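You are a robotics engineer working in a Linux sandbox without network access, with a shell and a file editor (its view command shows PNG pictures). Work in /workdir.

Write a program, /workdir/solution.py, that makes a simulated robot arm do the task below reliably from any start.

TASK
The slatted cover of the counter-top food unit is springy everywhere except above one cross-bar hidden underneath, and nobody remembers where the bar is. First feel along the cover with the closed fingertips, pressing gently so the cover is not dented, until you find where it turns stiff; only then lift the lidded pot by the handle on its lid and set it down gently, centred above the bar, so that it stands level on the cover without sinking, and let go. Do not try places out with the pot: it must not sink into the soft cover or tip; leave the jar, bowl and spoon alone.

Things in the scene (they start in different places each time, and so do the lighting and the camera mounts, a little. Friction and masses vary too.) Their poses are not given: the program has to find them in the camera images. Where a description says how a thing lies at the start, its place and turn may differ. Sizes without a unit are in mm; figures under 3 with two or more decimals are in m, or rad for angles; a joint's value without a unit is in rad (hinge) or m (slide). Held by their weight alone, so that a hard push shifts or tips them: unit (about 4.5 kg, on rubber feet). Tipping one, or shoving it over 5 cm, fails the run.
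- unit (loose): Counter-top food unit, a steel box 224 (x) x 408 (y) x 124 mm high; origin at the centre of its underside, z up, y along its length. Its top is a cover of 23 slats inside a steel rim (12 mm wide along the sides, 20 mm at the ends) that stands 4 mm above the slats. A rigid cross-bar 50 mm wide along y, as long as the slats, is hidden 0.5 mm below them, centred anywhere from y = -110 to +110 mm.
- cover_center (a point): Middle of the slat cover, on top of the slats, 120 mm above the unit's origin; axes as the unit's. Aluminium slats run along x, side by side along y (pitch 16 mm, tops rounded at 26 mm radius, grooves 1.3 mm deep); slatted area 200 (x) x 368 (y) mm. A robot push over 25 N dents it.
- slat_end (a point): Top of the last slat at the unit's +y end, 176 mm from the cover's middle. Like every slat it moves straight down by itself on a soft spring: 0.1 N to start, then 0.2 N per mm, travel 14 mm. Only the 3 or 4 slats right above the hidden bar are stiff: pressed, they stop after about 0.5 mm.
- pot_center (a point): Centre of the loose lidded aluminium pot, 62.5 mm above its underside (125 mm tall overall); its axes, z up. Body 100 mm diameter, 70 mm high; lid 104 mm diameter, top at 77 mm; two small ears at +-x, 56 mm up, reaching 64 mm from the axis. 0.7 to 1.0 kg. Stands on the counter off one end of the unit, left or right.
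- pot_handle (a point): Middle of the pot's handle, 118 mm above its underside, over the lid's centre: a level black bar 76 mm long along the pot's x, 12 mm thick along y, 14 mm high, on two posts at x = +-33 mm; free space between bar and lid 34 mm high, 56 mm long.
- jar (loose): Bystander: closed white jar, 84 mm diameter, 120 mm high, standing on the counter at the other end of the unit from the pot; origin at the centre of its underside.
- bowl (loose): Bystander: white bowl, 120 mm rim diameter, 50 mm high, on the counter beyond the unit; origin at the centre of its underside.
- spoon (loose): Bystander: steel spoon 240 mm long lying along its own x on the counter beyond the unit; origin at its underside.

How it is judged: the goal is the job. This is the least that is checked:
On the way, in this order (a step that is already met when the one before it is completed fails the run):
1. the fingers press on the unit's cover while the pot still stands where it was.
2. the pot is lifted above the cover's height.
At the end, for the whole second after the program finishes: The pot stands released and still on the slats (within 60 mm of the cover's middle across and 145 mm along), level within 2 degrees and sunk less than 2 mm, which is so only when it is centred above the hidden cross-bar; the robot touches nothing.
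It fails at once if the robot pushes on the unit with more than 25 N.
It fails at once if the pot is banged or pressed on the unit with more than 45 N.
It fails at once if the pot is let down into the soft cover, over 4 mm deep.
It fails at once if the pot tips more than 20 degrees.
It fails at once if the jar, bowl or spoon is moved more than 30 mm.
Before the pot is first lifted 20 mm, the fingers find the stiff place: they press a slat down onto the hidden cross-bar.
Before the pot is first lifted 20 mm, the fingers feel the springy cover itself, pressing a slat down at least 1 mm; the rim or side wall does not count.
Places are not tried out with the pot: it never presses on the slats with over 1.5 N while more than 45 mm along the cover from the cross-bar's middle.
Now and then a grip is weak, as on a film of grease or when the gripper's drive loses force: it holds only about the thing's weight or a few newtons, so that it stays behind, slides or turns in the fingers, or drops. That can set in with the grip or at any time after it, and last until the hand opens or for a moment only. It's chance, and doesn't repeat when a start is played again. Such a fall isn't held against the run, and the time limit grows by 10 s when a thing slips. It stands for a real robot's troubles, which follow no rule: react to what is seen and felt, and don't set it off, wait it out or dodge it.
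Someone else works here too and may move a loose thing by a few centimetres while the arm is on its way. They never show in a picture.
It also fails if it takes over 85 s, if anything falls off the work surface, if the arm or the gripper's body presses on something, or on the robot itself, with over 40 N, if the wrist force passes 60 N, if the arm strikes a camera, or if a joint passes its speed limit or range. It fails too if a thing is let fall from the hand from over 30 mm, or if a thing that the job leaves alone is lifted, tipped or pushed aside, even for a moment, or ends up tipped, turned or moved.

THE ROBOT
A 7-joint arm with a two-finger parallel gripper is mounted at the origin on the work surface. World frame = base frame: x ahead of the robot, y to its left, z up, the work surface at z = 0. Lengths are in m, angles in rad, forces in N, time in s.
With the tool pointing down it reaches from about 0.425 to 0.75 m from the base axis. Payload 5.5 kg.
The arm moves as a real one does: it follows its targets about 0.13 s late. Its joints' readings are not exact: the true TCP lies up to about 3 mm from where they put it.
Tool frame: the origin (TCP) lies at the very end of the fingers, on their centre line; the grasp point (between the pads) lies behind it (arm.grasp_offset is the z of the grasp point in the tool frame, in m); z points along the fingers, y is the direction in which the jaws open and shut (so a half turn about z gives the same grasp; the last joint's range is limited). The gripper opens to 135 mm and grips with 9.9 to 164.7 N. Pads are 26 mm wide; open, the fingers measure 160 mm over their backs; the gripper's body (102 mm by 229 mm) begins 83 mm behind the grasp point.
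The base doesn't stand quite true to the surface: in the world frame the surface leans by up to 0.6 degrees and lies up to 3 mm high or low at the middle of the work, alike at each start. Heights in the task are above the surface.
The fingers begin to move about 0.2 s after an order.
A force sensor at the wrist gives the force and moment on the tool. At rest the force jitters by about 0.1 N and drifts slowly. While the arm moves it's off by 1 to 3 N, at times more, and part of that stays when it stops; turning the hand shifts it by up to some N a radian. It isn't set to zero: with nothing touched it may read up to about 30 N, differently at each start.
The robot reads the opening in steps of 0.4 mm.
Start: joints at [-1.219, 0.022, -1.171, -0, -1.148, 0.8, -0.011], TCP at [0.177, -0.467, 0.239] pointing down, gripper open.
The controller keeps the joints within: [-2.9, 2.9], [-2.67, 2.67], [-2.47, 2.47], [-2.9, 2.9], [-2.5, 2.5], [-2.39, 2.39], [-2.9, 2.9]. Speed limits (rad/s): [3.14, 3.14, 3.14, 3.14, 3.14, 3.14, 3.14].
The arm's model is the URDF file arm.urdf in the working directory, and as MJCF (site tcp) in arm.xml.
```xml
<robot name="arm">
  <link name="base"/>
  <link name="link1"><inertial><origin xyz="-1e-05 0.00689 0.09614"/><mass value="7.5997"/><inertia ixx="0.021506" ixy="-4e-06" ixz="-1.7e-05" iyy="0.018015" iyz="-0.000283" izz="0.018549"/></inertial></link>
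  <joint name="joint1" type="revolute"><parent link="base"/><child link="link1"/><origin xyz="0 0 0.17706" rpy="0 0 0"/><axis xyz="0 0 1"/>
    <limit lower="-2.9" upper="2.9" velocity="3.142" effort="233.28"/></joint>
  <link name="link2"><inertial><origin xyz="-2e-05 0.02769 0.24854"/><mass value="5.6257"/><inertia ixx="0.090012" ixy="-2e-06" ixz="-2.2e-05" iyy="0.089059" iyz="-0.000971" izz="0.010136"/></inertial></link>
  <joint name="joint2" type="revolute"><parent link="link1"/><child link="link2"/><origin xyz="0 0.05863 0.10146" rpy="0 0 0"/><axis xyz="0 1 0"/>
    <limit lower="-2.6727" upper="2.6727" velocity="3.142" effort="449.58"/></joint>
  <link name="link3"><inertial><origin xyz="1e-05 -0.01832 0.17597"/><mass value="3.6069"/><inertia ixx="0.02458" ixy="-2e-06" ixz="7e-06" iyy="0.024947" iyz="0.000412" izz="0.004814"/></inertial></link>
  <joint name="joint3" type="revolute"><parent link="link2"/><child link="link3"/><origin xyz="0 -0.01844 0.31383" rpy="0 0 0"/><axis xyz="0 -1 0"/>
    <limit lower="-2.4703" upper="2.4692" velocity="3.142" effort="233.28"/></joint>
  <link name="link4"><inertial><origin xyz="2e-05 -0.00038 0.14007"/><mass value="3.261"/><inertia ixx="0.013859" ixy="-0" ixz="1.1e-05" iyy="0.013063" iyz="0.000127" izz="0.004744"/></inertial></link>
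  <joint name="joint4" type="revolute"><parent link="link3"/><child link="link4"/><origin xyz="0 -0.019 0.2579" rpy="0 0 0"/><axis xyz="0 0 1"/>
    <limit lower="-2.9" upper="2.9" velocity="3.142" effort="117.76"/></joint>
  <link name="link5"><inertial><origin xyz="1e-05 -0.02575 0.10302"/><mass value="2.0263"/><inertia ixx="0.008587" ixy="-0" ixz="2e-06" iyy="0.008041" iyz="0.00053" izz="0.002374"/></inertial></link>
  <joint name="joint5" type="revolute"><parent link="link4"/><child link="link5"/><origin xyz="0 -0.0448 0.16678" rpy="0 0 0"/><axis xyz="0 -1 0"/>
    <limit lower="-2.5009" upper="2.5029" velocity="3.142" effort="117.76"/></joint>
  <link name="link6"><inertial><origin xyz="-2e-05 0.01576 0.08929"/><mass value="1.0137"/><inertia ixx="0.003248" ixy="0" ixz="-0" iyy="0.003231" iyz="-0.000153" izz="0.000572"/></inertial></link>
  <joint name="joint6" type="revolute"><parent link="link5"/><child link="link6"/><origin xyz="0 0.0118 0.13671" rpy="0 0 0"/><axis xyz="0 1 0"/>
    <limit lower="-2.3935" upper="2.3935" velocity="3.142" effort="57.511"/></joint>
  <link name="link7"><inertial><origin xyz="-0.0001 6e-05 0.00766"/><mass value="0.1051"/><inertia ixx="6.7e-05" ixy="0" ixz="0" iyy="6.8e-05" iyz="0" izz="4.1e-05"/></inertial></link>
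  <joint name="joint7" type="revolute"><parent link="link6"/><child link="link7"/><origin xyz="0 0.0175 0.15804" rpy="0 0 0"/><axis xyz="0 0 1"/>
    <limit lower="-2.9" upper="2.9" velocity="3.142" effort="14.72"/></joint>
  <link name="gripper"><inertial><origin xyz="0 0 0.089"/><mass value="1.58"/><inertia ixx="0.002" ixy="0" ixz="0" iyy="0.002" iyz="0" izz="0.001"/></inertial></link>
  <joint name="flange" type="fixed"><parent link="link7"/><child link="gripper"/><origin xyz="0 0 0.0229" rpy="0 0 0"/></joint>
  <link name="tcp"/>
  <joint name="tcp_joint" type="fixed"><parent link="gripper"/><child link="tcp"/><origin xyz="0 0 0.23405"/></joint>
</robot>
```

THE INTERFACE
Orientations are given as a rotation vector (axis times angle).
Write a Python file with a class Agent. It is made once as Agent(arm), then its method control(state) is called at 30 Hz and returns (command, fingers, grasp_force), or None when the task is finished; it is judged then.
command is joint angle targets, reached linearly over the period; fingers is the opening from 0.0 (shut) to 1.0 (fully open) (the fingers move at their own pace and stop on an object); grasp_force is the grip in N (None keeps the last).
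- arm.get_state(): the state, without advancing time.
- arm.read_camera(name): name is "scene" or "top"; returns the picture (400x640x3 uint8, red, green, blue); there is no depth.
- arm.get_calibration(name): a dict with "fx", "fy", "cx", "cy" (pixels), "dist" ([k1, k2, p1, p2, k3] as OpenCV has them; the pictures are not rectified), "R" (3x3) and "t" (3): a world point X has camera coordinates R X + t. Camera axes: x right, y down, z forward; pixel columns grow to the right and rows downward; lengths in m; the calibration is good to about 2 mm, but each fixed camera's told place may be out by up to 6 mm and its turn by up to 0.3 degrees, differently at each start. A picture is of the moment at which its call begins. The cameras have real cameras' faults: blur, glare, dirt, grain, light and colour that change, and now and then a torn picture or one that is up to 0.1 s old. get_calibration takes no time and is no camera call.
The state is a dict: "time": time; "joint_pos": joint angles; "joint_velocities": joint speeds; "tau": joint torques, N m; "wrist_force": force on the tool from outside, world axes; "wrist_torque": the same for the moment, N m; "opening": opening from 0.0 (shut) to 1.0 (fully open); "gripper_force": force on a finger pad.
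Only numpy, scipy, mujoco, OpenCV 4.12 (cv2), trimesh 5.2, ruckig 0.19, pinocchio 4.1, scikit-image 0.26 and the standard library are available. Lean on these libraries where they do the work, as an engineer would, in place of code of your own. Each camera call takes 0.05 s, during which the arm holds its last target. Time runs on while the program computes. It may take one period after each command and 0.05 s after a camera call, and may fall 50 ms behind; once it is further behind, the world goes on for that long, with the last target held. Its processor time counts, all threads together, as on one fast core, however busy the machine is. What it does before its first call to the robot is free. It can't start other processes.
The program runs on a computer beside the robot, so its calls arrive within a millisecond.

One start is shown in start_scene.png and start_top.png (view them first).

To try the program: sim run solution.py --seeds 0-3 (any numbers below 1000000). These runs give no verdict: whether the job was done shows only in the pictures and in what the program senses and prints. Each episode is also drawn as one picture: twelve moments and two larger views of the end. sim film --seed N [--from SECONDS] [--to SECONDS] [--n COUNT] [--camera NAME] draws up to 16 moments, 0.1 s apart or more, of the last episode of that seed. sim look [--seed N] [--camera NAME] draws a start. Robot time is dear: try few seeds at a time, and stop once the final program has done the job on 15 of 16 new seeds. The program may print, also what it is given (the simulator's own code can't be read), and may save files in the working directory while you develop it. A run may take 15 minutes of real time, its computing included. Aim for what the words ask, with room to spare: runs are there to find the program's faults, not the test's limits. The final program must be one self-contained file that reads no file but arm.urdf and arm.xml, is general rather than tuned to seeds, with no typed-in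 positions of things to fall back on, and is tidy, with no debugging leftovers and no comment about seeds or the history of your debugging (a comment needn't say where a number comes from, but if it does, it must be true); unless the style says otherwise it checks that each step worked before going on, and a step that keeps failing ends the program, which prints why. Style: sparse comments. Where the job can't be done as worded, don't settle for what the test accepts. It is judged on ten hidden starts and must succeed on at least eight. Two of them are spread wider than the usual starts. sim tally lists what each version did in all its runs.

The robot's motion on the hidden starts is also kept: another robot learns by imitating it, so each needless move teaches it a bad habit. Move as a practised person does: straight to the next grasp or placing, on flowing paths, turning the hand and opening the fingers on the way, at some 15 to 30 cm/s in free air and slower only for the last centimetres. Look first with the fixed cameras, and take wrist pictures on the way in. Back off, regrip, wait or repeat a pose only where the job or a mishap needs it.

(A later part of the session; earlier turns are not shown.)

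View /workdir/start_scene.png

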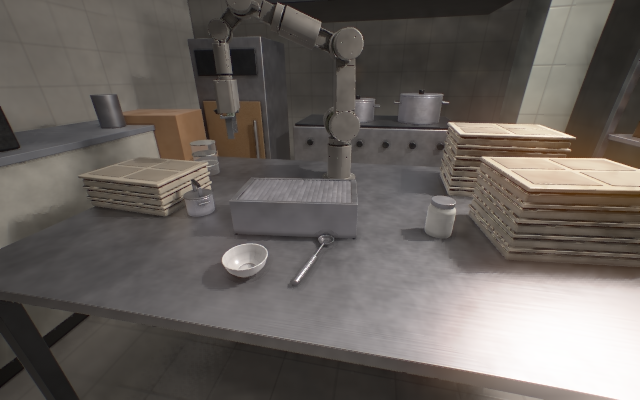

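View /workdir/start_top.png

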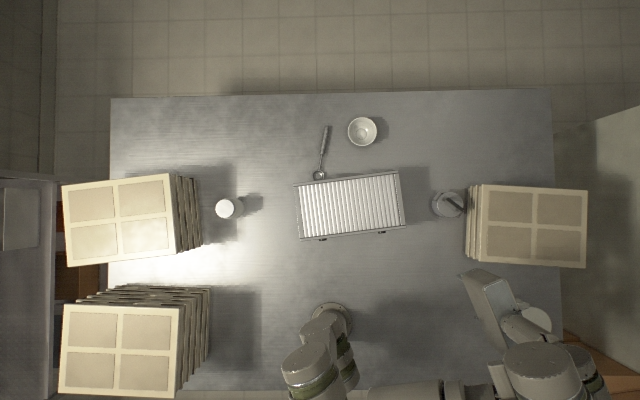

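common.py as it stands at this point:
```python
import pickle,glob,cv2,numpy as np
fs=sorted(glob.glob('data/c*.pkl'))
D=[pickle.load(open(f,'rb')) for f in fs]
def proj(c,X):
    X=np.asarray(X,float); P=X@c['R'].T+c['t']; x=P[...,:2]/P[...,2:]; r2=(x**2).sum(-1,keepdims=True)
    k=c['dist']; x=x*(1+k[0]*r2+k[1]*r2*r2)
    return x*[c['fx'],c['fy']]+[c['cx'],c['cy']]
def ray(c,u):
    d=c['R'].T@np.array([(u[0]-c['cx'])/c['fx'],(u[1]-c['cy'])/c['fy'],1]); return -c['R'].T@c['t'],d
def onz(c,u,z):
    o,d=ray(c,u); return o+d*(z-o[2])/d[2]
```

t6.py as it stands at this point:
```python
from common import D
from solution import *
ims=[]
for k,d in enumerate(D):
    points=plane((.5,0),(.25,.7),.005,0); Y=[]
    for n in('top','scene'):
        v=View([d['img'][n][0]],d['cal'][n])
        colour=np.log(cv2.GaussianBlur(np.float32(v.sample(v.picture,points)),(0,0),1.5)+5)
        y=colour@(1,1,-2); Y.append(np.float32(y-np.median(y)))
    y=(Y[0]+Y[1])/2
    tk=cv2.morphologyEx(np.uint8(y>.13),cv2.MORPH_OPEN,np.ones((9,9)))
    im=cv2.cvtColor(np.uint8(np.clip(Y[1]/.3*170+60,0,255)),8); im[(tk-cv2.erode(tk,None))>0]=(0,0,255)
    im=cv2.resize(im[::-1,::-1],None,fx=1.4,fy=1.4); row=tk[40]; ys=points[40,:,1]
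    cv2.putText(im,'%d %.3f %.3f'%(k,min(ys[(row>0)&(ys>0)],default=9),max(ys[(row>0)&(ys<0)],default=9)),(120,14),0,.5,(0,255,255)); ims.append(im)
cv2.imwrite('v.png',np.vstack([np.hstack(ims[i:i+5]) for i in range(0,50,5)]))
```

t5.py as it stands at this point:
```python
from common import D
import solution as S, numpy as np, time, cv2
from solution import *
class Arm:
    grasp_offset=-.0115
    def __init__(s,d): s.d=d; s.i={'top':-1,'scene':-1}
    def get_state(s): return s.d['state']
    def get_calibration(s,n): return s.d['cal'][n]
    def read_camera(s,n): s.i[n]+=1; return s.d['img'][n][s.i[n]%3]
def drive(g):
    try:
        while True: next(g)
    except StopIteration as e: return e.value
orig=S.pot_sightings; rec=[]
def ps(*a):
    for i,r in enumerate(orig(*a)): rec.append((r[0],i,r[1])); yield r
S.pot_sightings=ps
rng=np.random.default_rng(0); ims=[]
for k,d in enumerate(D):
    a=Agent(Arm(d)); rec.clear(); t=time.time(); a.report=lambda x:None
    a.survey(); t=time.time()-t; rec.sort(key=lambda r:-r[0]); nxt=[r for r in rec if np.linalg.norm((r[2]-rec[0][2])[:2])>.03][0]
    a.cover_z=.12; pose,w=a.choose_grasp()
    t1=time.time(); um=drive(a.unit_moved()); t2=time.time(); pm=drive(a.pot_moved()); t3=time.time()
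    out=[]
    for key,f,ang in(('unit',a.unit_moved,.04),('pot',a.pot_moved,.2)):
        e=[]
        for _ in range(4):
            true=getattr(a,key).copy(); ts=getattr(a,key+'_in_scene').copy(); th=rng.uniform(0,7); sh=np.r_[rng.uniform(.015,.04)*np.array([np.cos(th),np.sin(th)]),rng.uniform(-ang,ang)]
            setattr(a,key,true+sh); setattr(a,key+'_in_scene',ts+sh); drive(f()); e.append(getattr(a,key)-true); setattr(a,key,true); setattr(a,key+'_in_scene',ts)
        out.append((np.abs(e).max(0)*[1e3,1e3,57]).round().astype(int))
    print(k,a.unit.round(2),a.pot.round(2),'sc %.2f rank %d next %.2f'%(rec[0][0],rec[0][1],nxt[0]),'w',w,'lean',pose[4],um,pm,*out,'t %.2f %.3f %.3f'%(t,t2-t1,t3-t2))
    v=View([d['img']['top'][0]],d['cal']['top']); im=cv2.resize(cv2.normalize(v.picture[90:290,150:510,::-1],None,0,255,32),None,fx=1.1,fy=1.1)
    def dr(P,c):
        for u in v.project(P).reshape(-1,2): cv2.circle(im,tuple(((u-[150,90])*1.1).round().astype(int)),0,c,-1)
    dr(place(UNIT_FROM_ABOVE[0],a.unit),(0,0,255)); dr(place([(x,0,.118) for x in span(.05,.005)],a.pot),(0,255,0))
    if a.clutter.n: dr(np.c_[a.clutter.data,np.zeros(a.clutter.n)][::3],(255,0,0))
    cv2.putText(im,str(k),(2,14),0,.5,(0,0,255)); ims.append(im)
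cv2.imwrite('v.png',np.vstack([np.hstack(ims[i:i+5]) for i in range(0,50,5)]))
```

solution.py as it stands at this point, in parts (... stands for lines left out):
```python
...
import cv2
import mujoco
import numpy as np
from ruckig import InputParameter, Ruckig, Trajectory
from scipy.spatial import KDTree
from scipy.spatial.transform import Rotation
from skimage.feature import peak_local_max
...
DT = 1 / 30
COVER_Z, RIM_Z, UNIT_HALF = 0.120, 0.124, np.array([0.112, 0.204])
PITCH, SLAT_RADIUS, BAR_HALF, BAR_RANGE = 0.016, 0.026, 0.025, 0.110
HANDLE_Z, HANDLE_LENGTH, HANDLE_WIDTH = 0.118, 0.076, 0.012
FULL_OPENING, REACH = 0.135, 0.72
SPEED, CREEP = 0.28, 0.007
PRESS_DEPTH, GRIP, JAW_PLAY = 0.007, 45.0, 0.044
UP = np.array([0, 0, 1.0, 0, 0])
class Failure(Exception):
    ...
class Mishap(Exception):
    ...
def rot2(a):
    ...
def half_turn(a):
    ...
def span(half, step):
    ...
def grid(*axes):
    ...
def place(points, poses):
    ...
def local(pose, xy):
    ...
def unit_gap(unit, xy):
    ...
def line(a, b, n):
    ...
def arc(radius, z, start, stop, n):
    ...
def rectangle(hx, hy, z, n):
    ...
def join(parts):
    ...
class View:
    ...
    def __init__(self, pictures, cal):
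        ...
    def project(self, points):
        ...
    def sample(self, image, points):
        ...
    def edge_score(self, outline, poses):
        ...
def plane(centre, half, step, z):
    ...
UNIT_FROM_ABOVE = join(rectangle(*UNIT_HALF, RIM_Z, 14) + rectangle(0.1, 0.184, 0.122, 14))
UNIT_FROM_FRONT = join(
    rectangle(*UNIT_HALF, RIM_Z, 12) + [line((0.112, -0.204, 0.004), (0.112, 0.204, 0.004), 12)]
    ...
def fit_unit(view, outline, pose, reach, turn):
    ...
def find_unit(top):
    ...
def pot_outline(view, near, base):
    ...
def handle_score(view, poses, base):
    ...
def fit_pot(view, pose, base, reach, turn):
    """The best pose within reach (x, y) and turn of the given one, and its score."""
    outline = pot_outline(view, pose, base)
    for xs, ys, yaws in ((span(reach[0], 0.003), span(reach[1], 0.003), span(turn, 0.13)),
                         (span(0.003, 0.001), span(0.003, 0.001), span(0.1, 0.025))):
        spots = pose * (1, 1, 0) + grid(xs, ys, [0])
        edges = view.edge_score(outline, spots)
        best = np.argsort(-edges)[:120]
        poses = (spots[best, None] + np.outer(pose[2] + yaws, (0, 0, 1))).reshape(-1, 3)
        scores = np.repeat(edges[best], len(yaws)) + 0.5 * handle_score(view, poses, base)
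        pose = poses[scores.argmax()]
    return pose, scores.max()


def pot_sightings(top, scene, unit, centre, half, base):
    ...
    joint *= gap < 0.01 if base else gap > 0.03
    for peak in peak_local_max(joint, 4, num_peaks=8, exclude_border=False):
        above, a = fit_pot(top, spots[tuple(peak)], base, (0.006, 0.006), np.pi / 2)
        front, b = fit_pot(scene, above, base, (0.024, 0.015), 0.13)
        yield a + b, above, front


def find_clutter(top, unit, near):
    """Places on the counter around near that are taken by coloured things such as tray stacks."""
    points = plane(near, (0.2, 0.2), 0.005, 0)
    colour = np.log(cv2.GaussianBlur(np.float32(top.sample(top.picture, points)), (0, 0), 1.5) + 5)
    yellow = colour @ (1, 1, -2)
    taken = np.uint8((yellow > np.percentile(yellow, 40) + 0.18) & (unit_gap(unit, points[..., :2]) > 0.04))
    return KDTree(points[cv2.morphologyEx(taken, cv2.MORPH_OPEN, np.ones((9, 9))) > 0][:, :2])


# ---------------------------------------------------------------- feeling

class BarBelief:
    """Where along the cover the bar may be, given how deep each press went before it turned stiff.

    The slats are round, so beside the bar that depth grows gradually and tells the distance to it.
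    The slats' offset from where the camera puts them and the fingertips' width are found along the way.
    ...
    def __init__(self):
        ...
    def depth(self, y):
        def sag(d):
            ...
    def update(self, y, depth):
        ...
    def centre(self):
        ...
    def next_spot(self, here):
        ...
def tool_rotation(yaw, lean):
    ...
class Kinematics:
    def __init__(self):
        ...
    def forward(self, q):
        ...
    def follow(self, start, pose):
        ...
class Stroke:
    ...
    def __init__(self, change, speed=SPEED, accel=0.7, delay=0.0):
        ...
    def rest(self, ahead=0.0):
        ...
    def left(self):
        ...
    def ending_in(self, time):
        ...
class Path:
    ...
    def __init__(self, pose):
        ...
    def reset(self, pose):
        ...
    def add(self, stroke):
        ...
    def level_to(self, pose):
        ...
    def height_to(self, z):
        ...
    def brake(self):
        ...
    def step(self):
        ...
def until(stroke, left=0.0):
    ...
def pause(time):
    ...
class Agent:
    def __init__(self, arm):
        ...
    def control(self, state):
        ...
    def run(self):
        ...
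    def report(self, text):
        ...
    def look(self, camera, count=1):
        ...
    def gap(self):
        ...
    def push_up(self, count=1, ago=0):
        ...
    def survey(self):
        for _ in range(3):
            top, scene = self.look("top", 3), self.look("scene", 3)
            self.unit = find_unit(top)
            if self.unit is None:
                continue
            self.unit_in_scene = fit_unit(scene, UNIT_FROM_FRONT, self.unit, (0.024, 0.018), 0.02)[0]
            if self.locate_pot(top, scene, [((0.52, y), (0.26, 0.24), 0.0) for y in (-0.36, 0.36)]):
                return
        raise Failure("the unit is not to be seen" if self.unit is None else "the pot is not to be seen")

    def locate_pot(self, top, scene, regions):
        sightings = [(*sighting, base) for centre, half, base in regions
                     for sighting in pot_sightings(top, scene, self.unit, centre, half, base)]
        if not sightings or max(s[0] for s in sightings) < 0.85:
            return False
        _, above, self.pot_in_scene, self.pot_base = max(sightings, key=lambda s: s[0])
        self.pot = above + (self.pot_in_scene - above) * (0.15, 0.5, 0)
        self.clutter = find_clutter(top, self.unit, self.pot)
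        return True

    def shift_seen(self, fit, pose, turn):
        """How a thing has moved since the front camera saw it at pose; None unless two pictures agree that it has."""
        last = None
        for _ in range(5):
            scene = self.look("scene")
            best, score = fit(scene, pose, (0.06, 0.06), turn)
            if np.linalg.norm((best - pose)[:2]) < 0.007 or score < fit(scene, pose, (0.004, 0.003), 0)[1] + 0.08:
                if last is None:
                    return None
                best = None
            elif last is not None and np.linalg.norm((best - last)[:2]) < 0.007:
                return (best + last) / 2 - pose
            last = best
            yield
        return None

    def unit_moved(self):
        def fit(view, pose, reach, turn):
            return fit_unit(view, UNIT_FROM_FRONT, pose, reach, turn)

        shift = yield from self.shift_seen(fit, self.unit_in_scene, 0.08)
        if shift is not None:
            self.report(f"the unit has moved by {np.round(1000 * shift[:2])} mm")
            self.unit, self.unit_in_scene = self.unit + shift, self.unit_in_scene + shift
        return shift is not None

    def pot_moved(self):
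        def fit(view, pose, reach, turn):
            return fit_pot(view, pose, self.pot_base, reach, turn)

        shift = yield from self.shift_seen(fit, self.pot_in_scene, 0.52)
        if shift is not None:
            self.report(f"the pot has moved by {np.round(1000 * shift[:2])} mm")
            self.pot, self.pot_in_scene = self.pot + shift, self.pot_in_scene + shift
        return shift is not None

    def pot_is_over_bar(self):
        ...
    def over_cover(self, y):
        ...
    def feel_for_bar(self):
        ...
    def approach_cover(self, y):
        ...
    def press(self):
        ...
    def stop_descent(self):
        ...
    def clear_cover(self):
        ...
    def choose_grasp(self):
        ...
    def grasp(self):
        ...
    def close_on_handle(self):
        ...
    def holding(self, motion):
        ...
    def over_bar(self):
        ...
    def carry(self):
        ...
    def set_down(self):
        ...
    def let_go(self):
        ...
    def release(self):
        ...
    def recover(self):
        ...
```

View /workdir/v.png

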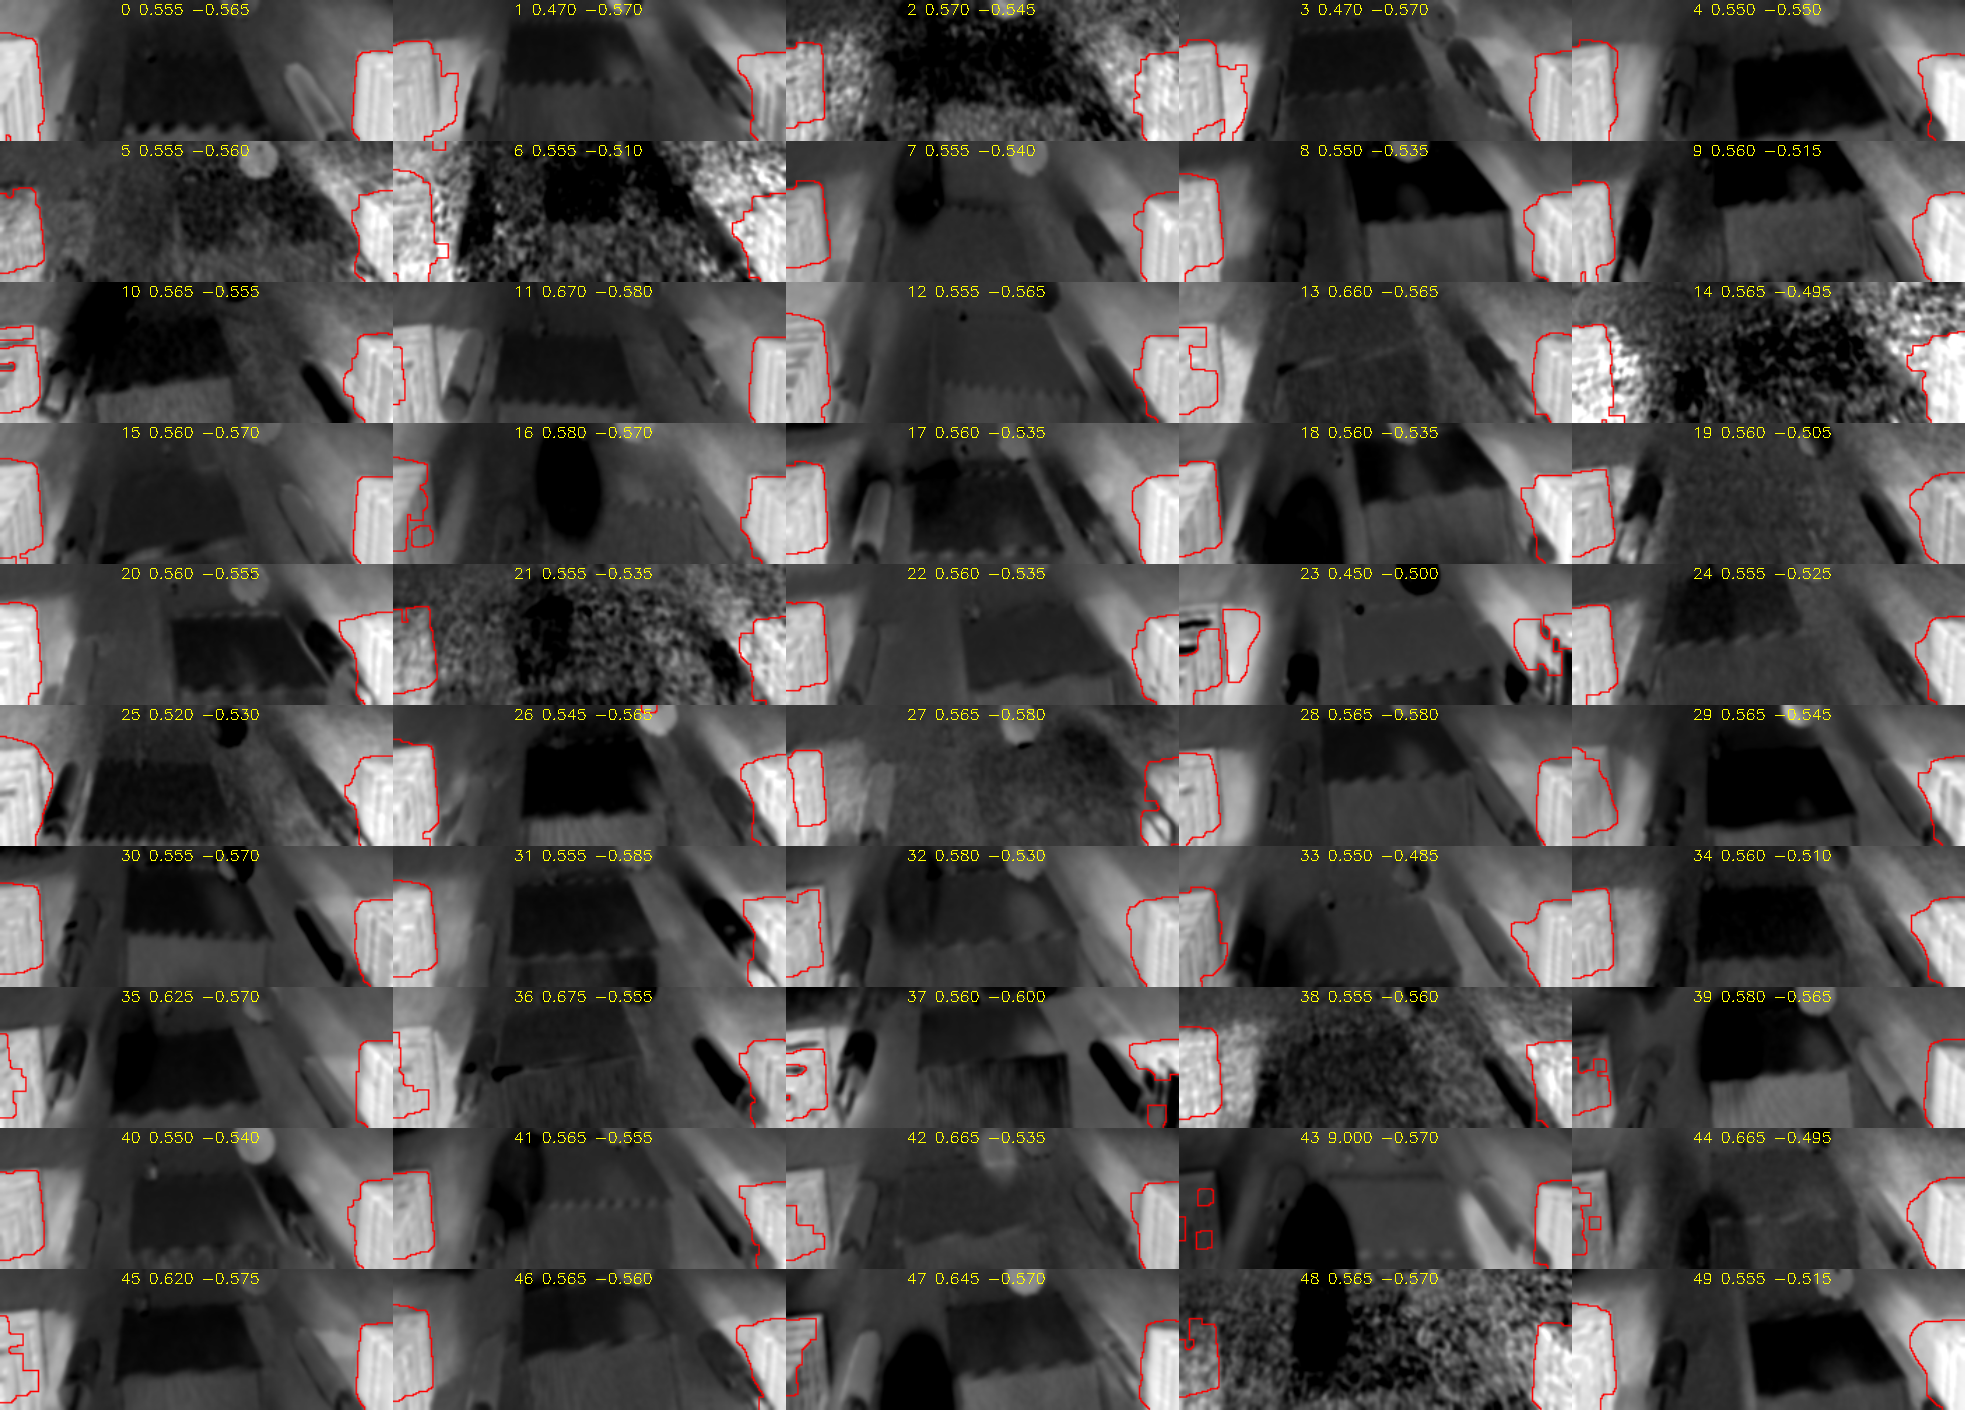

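```bash
cd /workdir; cat > t6.py <<'E'
from common import D
from solution import *
ims=[]
for k,d in enumerate(D):
    points=plane((.5,0),(.25,.7),.004,0)
    v=View(d['img']['top'][:3],d['cal']['top'])
    colour=np.log(cv2.GaussianBlur(np.float32(v.sample(v.picture,points)),(0,0),2)+5)
    y=colour@(1,1,-2); y=np.float32(y-np.median(y))
    im=cv2.blur(v.sample(v.log,points),(1,7)); 
    ridge=cv2.morphologyEx(im,cv2.MORPH_CLOSE,np.ones((1,7)))-cv2.morphologyEx(im,cv2.MORPH_OPEN,np.ones((1,7)))
    ridge=cv2.morphologyEx(ridge,cv2.MORPH_CLOSE,np.ones((1,5)))
    tk=cv2.morphologyEx(np.uint8((y>.15)|(ridge>.06)),cv2.MORPH_OPEN,np.ones((25,13)))
    im=cv2.cvtColor(np.uint8(np.clip(ridge*1500,0,255)),8); im[(tk-cv2.erode(tk,None))>0]=(0,0,255)
    im=cv2.resize(im[::-1,::-1],None,fx=1.1,fy=1.1); row=tk[50]; ys=points[50,:,1]
    cv2.putText(im,'%d %.3f %.3f'%(k,min(ys[(row>0)&(ys>.37)],default=9),max(ys[(row>0)&(ys<-.37)],default=9)),(120,14),0,.5,(0,255,255)); ims.append(im)
cv2.imwrite('v.png',np.vstack([np.hstack(ims[i:i+5]) for i in range(0,50,5)]))
E
python t6.py
```

View /workdir/v.png

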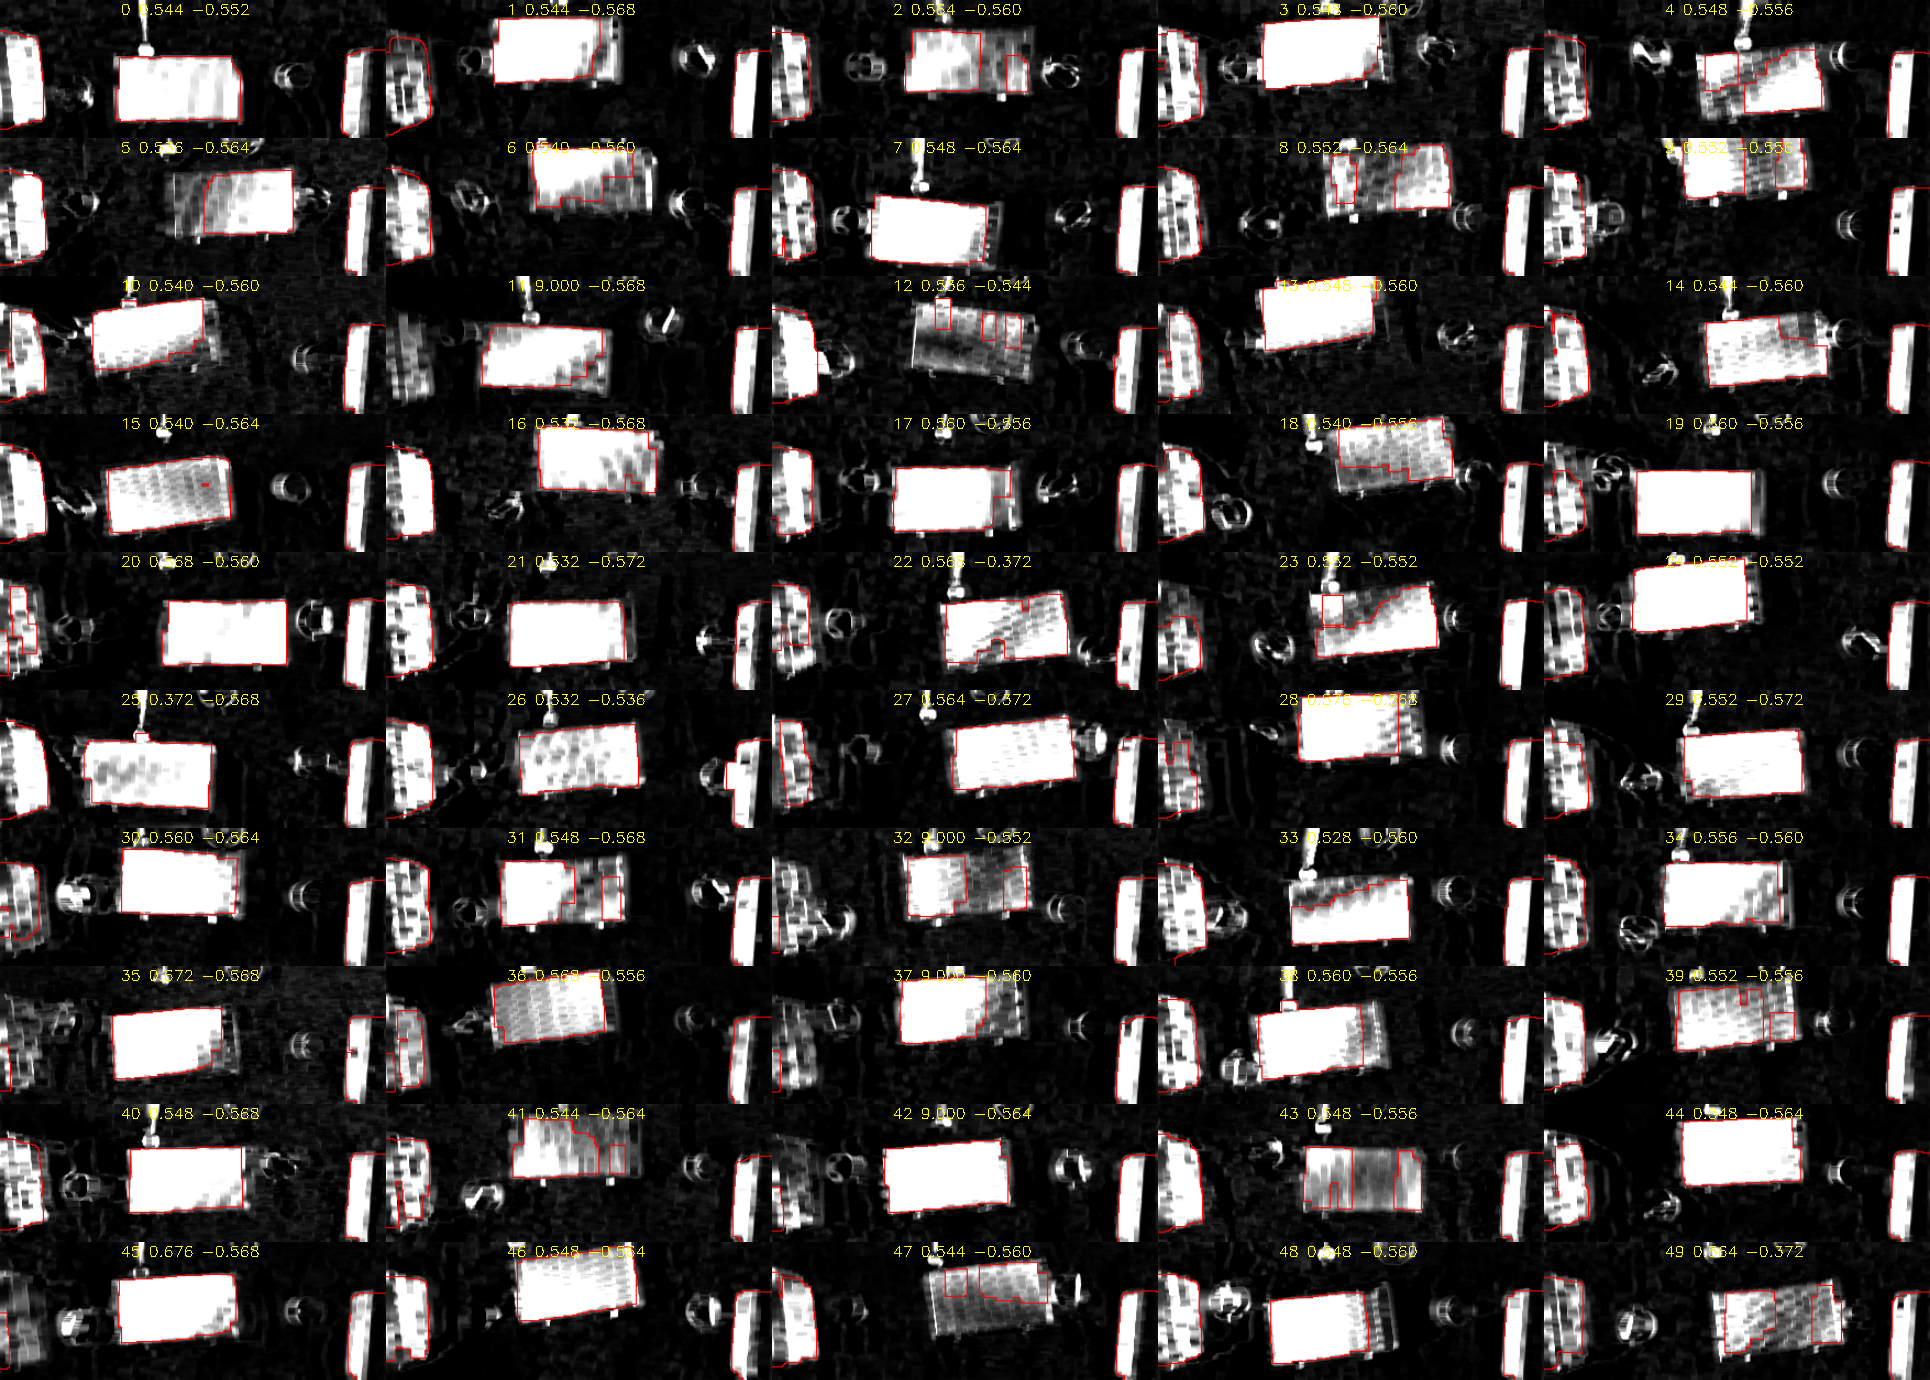

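```bash
cd /workdir; cat > ed.py <<'E'
s=open('solution.py').read()
def rep(a,b):
    global s
    assert s.count(a)==1,a
    s=s.replace(a,b)
def between(a,b,new):
    global s
    i=s.index(a); j=s.index(b,i) if b else len(s)
    s=s[:i]+new+s[j:]
def save(): open('solution.py','w').write(s)
E
python - <<'E'
exec(open('ed.py').read())
between("def find_clutter","# ---------------------------------------------------------------- feeling",'''def find_clutter(top, unit):
    """Places on the counter taken by things larger than the pot, such as tray stacks: coloured or striped patches."""
    points = plane((0.5, 0), (0.3, 0.7), 0.004, 0)
    yellow = np.log(cv2.GaussianBlur(np.float32(top.sample(top.picture, points)), (0, 0), 2) + 5) @ (1, 1, -2)
    grey, window = cv2.blur(top.sample(top.log, points), (1, 7)), np.ones((1, 7))
    stripes = cv2.morphologyEx(grey, cv2.MORPH_CLOSE, window) - cv2.morphologyEx(grey, cv2.MORPH_OPEN, window)
    taken = (yellow > np.median(yellow) + 0.15) | (stripes > 1.5 * np.median(stripes) + 0.015)
    taken = cv2.medianBlur(np.uint8(taken & (unit_gap(unit, points[..., :2]) > 0.06)), 7)
    return KDTree(points[cv2.morphologyEx(taken, cv2.MORPH_OPEN, np.ones((33, 11))) > 0][:, :2])


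''')
rep("        self.clutter = find_clutter(top, self.unit, self.pot)\n","")
rep("""            self.unit_in_scene = fit_unit(scene, UNIT_FROM_FRONT, self.unit, (0.024, 0.018), 0.02)[0]
""","""            self.unit_in_scene = fit_unit(scene, UNIT_FROM_FRONT, self.unit, (0.048, 0.03), 0.06)[0]
            self.clutter = find_clutter(top, self.unit)
""")
rep("best = np.argsort(-edges)[:120]","best = np.argsort(-edges)[:400]")
rep("def shift_seen(self, fit, pose, turn):","def shift_seen(self, fit, pose, turn, margin):")
rep("score < fit(scene, pose, (0.004, 0.003), 0)[1] + 0.08:","score < fit(scene, pose, (0, 0), 0)[1] + margin:")
rep("self.unit_in_scene, 0.08)","self.unit_in_scene, 0.08, 0.15)")
rep("self.pot_in_scene, 0.52)","self.pot_in_scene, 0.26, 0.06)")
rep("< 0.85:","< 0.75:")
save()
E
sed -i 's/a.clutter.n)\]\[::3\]/a.clutter.n)][::5]/' t5.py; python t5.py
```

View /workdir/v.png

```text
0 [0.43 0.06 0.02] [0.41 0.41 1.51] sc 1.21 rank 0 next 0.60 w 0.012 lean 0.0 False False [0 0 0] [ 3  2 10] t 0.28 0.036 0.009
1 [0.56 0.08 0.01] [ 0.53 -0.42  0.57] sc 1.50 rank 0 next 0.63 w 0.012 lean 0.0 False False [0 1 0] [2 1 1] t 0.26 0.035 0.010
2 [ 0.52 -0.01 -0.03] [ 0.49 -0.34  1.12] sc 1.60 rank 0 next 0.58 w 0.012 lean 0.0 False False [2 2 1] [4 3 4] t 0.26 0.042 0.009
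3 [0.55 0.09 0.07] [ 0.57 -0.3   1.28] sc 1.58 rank 1 next 0.79 w 0.012 lean 0.0 False False [1 0 0] [0 1 1] t 0.27 0.039 0.010
4 [ 0.46 -0.08  0.11] [0.55 0.3  0.76] sc 1.72 rank 0 next 0.80 w 0.012 lean 0.0 False False [2 1 0] [1 0 2] t 0.25 0.039 0.009
5 [ 0.51 -0.13  0.04] [ 0.53 -0.42  1.22] sc 1.45 rank 1 next 0.83 w 0.012 lean 0.0 False False [1 1 0] [1 0 1] t 0.27 0.035 0.009
6 [ 0.59 -0.04  0.02] [0.53 0.39 0.42] sc 1.00 rank 0 next 0.63 w 0.012 lean 0.0 False False [24  2  2] [10  2 10] t 0.26 0.049 0.012
7 [ 0.41  0.12 -0.09] [ 0.46 -0.38 -1.02] sc 1.35 rank 0 next 0.88 w 0.012 lean 0.0 False False [0 1 0] [1 1 9] t 0.25 0.038 0.009
8 [ 0.59 -0.12  0.09] [ 0.44  0.31 -1.54] sc 1.72 rank 0 next 0.77 w 0.012 lean 0.0 False False [15  9  2] [0 1 1] t 0.23 0.036 0.010
9 [ 0.64 -0.03  0.08] [ 0.46  0.47 -0.08] sc 1.63 rank 0 next 0.86 w 0.076 lean 0.15 False False [0 0 0] [1 1 5] t 0.24 0.039 0.008
10 [0.53 0.13 0.12] [0.54 0.44 1.19] sc 1.46 rank 0 next 0.71 w 0.012 lean 0.0 False False [0 1 0] [8 4 0] t 0.25 0.043 0.008
11 [ 0.46  0.12 -0.06] [ 0.58 -0.3  -0.5 ] sc 1.49 rank 0 next 0.78 w 0.012 lean 0.0 False False [0 0 0] [1 0 1] t 0.22 0.037 0.007
12 [ 0.51 -0.02 -0.12] [0.45 0.46 0.32] sc 1.47 rank 0 next 0.76 w 0.076 lean 0.0 False False [10  2  1] [1 1 5] t 0.22 0.035 0.010
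13 [0.6  0.1  0.14] [ 0.53 -0.37 -1.04] sc 1.47 rank 0 next 0.59 w 0.012 lean 0.0 False False [0 1 0] [1 0 3] t 0.23 0.036 0.007
14 [ 0.48 -0.08  0.11] [ 0.41  0.28 -1.02] sc 1.43 rank 0 next 0.60 w 0.012 lean 0.0 False False [18 10  0] [1 0 2] t 0.20 0.027 0.007
15 [0.46 0.09 0.13] [0.43 0.41 0.99] sc 1.45 rank 0 next 0.76 w 0.012 lean 0.0 False False [0 1 1] [2 1 2] t 0.19 0.026 0.007
16 [ 0.57 -0.05 -0.04] [ 0.42  0.27 -1.17] sc 1.28 rank 0 next 0.64 w 0.012 lean 0.0 False False [1 1 0] [0 0 1] t 0.20 0.028 0.008
17 [0.45 0.04 0.02] [ 0.48 -0.33 -1.19] sc 1.59 rank 0 next 0.68 w 0.012 lean 0.0 False False [1 0 0] [2 1 7] t 0.21 0.032 0.007
18 [ 0.59 -0.13  0.13] [0.39 0.43 0.55] sc 1.29 rank 0 next 0.59 w 0.076 lean 0.0 False False [ 6 32  2] [0 0 0] t 0.23 0.041 0.007
19 [ 0.43  0.13 -0.01] [0.53 0.44 1.14] sc 1.43 rank 0 next 0.86 w 0.012 lean 0.0 False False [0 1 0] [2 1 2] t 0.22 0.033 0.007
20 [ 0.46 -0.1   0.01] [ 0.5  -0.43  0.  ] sc 1.57 rank 0 next 0.71 w 0.076 lean 0.0 False False [8 5 2] [1 1 2] t 0.21 0.027 0.008
21 [0.46 0.03 0.04] [ 0.43 -0.47  1.46] sc 1.61 rank 0 next 0.89 w 0.012 lean 0.0 False False [1 0 0] [1 1 1] t 0.22 0.027 0.009
22 [ 0.47 -0.13  0.13] [ 0.39 -0.47 -1.3 ] sc 1.48 rank 0 next 0.71 w 0.012 lean 0.0 False False [18  9  1] [1 1 2] t 0.21 0.035 0.008
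23 [ 0.5  -0.08  0.12] [0.4  0.27 0.99] sc 1.56 rank 0 next 1.00 w 0.012 lean 0.0 False False [19  1  2] [1 0 4] t 0.22 0.031 0.008
24 [0.58 0.14 0.1 ] [ 0.43 -0.44  0.86] sc 1.58 rank 0 next 0.56 w 0.012 lean 0.0 False False [5 1 0] [1 1 1] t 0.24 0.038 0.008
25 [ 0.45  0.14 -0.04] [ 0.49 -0.42  1.56] sc 1.47 rank 0 next 0.74 w 0.012 lean 0.0 False False [1 1 1] [1 0 1] t 0.28 0.054 0.010
26 [ 0.5  -0.01  0.07] [ 0.44 -0.48 -0.08] sc 1.62 rank 0 next 0.53 w 0.076 lean 0.0 False False [2 1 0] [0 1 1] t 0.27 0.039 0.010
27 [ 0.52 -0.15  0.13] [ 0.56 -0.45  0.02] sc 1.36 rank 0 next 0.69 w 0.076 lean 0.0 False False [22  1  0] [2 2 2] t 0.26 0.050 0.010
28 [ 0.61 -0.02  0.08] [0.58 0.31 1.17] sc 1.49 rank 0 next 0.57 w 0.012 lean 0.0 False False [1 1 0] [3 1 2] t 0.26 0.040 0.009
29 [ 0.48 -0.01  0.09] [ 0.42  0.35 -1.25] sc 1.40 rank 0 next 0.61 w 0.012 lean 0.0 False False [1 1 0] [1 1 4] t 0.24 0.036 0.009
30 [ 0.55  0.05 -0.05] [0.51 0.4  0.36] sc 1.58 rank 0 next 0.56 w 0.012 lean 0.0 False False [1 1 0] [1 0 1] t 0.27 0.038 0.011
31 [0.52 0.06 0.04] [ 0.52 -0.46  0.76] sc 1.45 rank 0 next 0.52 w 0.012 lean -0.15 False False [1 1 0] [1 1 1] t 0.26 0.039 0.010
32 [ 0.54 -0.01  0.09] [0.41 0.46 0.68] sc 1.52 rank 0 next 0.64 w 0.076 lean -0.3 False False [1 1 0] [6 1 4] t 0.25 0.036 0.010
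33 [0.45 0.02 0.06] [ 0.42  0.45 -0.5 ] sc 1.27 rank 0 next 0.61 w 0.076 lean 0.3 False False [17 10  1] [1 0 1] t 0.26 0.044 0.011
34 [0.51 0.04 0.04] [0.37 0.35 0.99] sc 1.67 rank 0 next 0.60 w 0.012 lean 0.0 False False [2 1 1] [1 0 1] t 0.27 0.033 0.009
35 [0.47 0.07 0.1 ] [0.55 0.45 0.02] sc 1.00 rank 0 next 0.75 w 0.012 lean 0.0 False False [16  1  1] [ 1  0 12] t 0.28 0.041 0.008
36 [0.59 0.1  0.12] [ 0.54  0.39 -0.94] sc 1.37 rank 0 next 0.85 w 0.012 lean 0.0 False False [5 1 1] [0 1 2] t 0.24 0.045 0.010
37 [0.58 0.03 0.08] [0.56 0.44 0.34] sc 1.24 rank 0 next 0.63 w 0.012 lean 0.15 False False [1 1 0] [3 1 7] t 0.24 0.037 0.007
38 [0.48 0.12 0.13] [ 0.38  0.38 -0.11] sc 1.29 rank 0 next 0.64 w 0.012 lean 0.0 False False [1 0 0] [2 1 1] t 0.21 0.024 0.008
39 [0.56 0.02 0.1 ] [ 0.46  0.42 -0.65] sc 1.33 rank 0 next 0.91 w 0.012 lean -0.3 False False [1 1 0] [ 0  0 12] t 0.20 0.026 0.007
40 [0.47 0.02 0.04] [ 0.54 -0.3   1.17] sc 1.60 rank 0 next 0.81 w 0.012 lean 0.0 False False [0 1 0] [1 1 1] t 0.21 0.035 0.009
41 [0.59 0.01 0.01] [ 0.42  0.34 -0.57] sc 1.62 rank 0 next 0.65 w 0.012 lean 0.0 False False [2 0 0] [1 0 1] t 0.21 0.028 0.008
42 [0.49 0.06 0.09] [ 0.52 -0.38  0.29] sc 1.24 rank 0 next 0.61 w 0.012 lean 0.0 False False [20  7  2] [1 2 2] t 0.19 0.028 0.007
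43 [ 0.47 -0.03 -0.  ] [ 0.58  0.3  -1.43] sc 0.97 rank 0 next 0.72 w 0.012 lean 0.0 False False [10  2  1] [1 0 1] t 0.21 0.031 0.007
44 [ 0.57 -0.01  0.07] [ 0.38  0.28 -1.22] sc 1.25 rank 0 next 0.65 w 0.012 lean 0.0 False False [2 0 0] [1 1 1] t 0.21 0.026 0.008
45 [0.51 0.06 0.07] [ 0.45  0.4  -0.42] sc 1.66 rank 0 next 0.75 w 0.012 lean 0.0 False False [0 1 0] [2 1 1] t 0.20 0.026 0.007
46 [0.6  0.01 0.15] [ 0.49 -0.44  0.05] sc 1.57 rank 0 next 0.87 w 0.076 lean 0.0 False False [1 1 0] [0 1 1] t 0.19 0.026 0.007
47 [ 0.54 -0.08  0.12] [ 0.57 -0.38 -0.05] sc 1.41 rank 0 next 0.70 w 0.012 lean 0.0 False False [15  1  0] [1 0 1] t 0.21 0.025 0.008
48 [0.45 0.08 0.12] [ 0.53  0.42 -0.18] sc 1.71 rank 0 next 0.72 w 0.076 lean 0.0 False False [2 1 0] [0 0 1] t 0.20 0.026 0.008
49 [ 0.47 -0.13  0.11] [ 0.45  0.35 -0.24] sc 1.51 rank 0 next 0.95 w 0.012 lean 0.0 False False [19  2  1] [1 1 1] t 0.20 0.032 0.009
```

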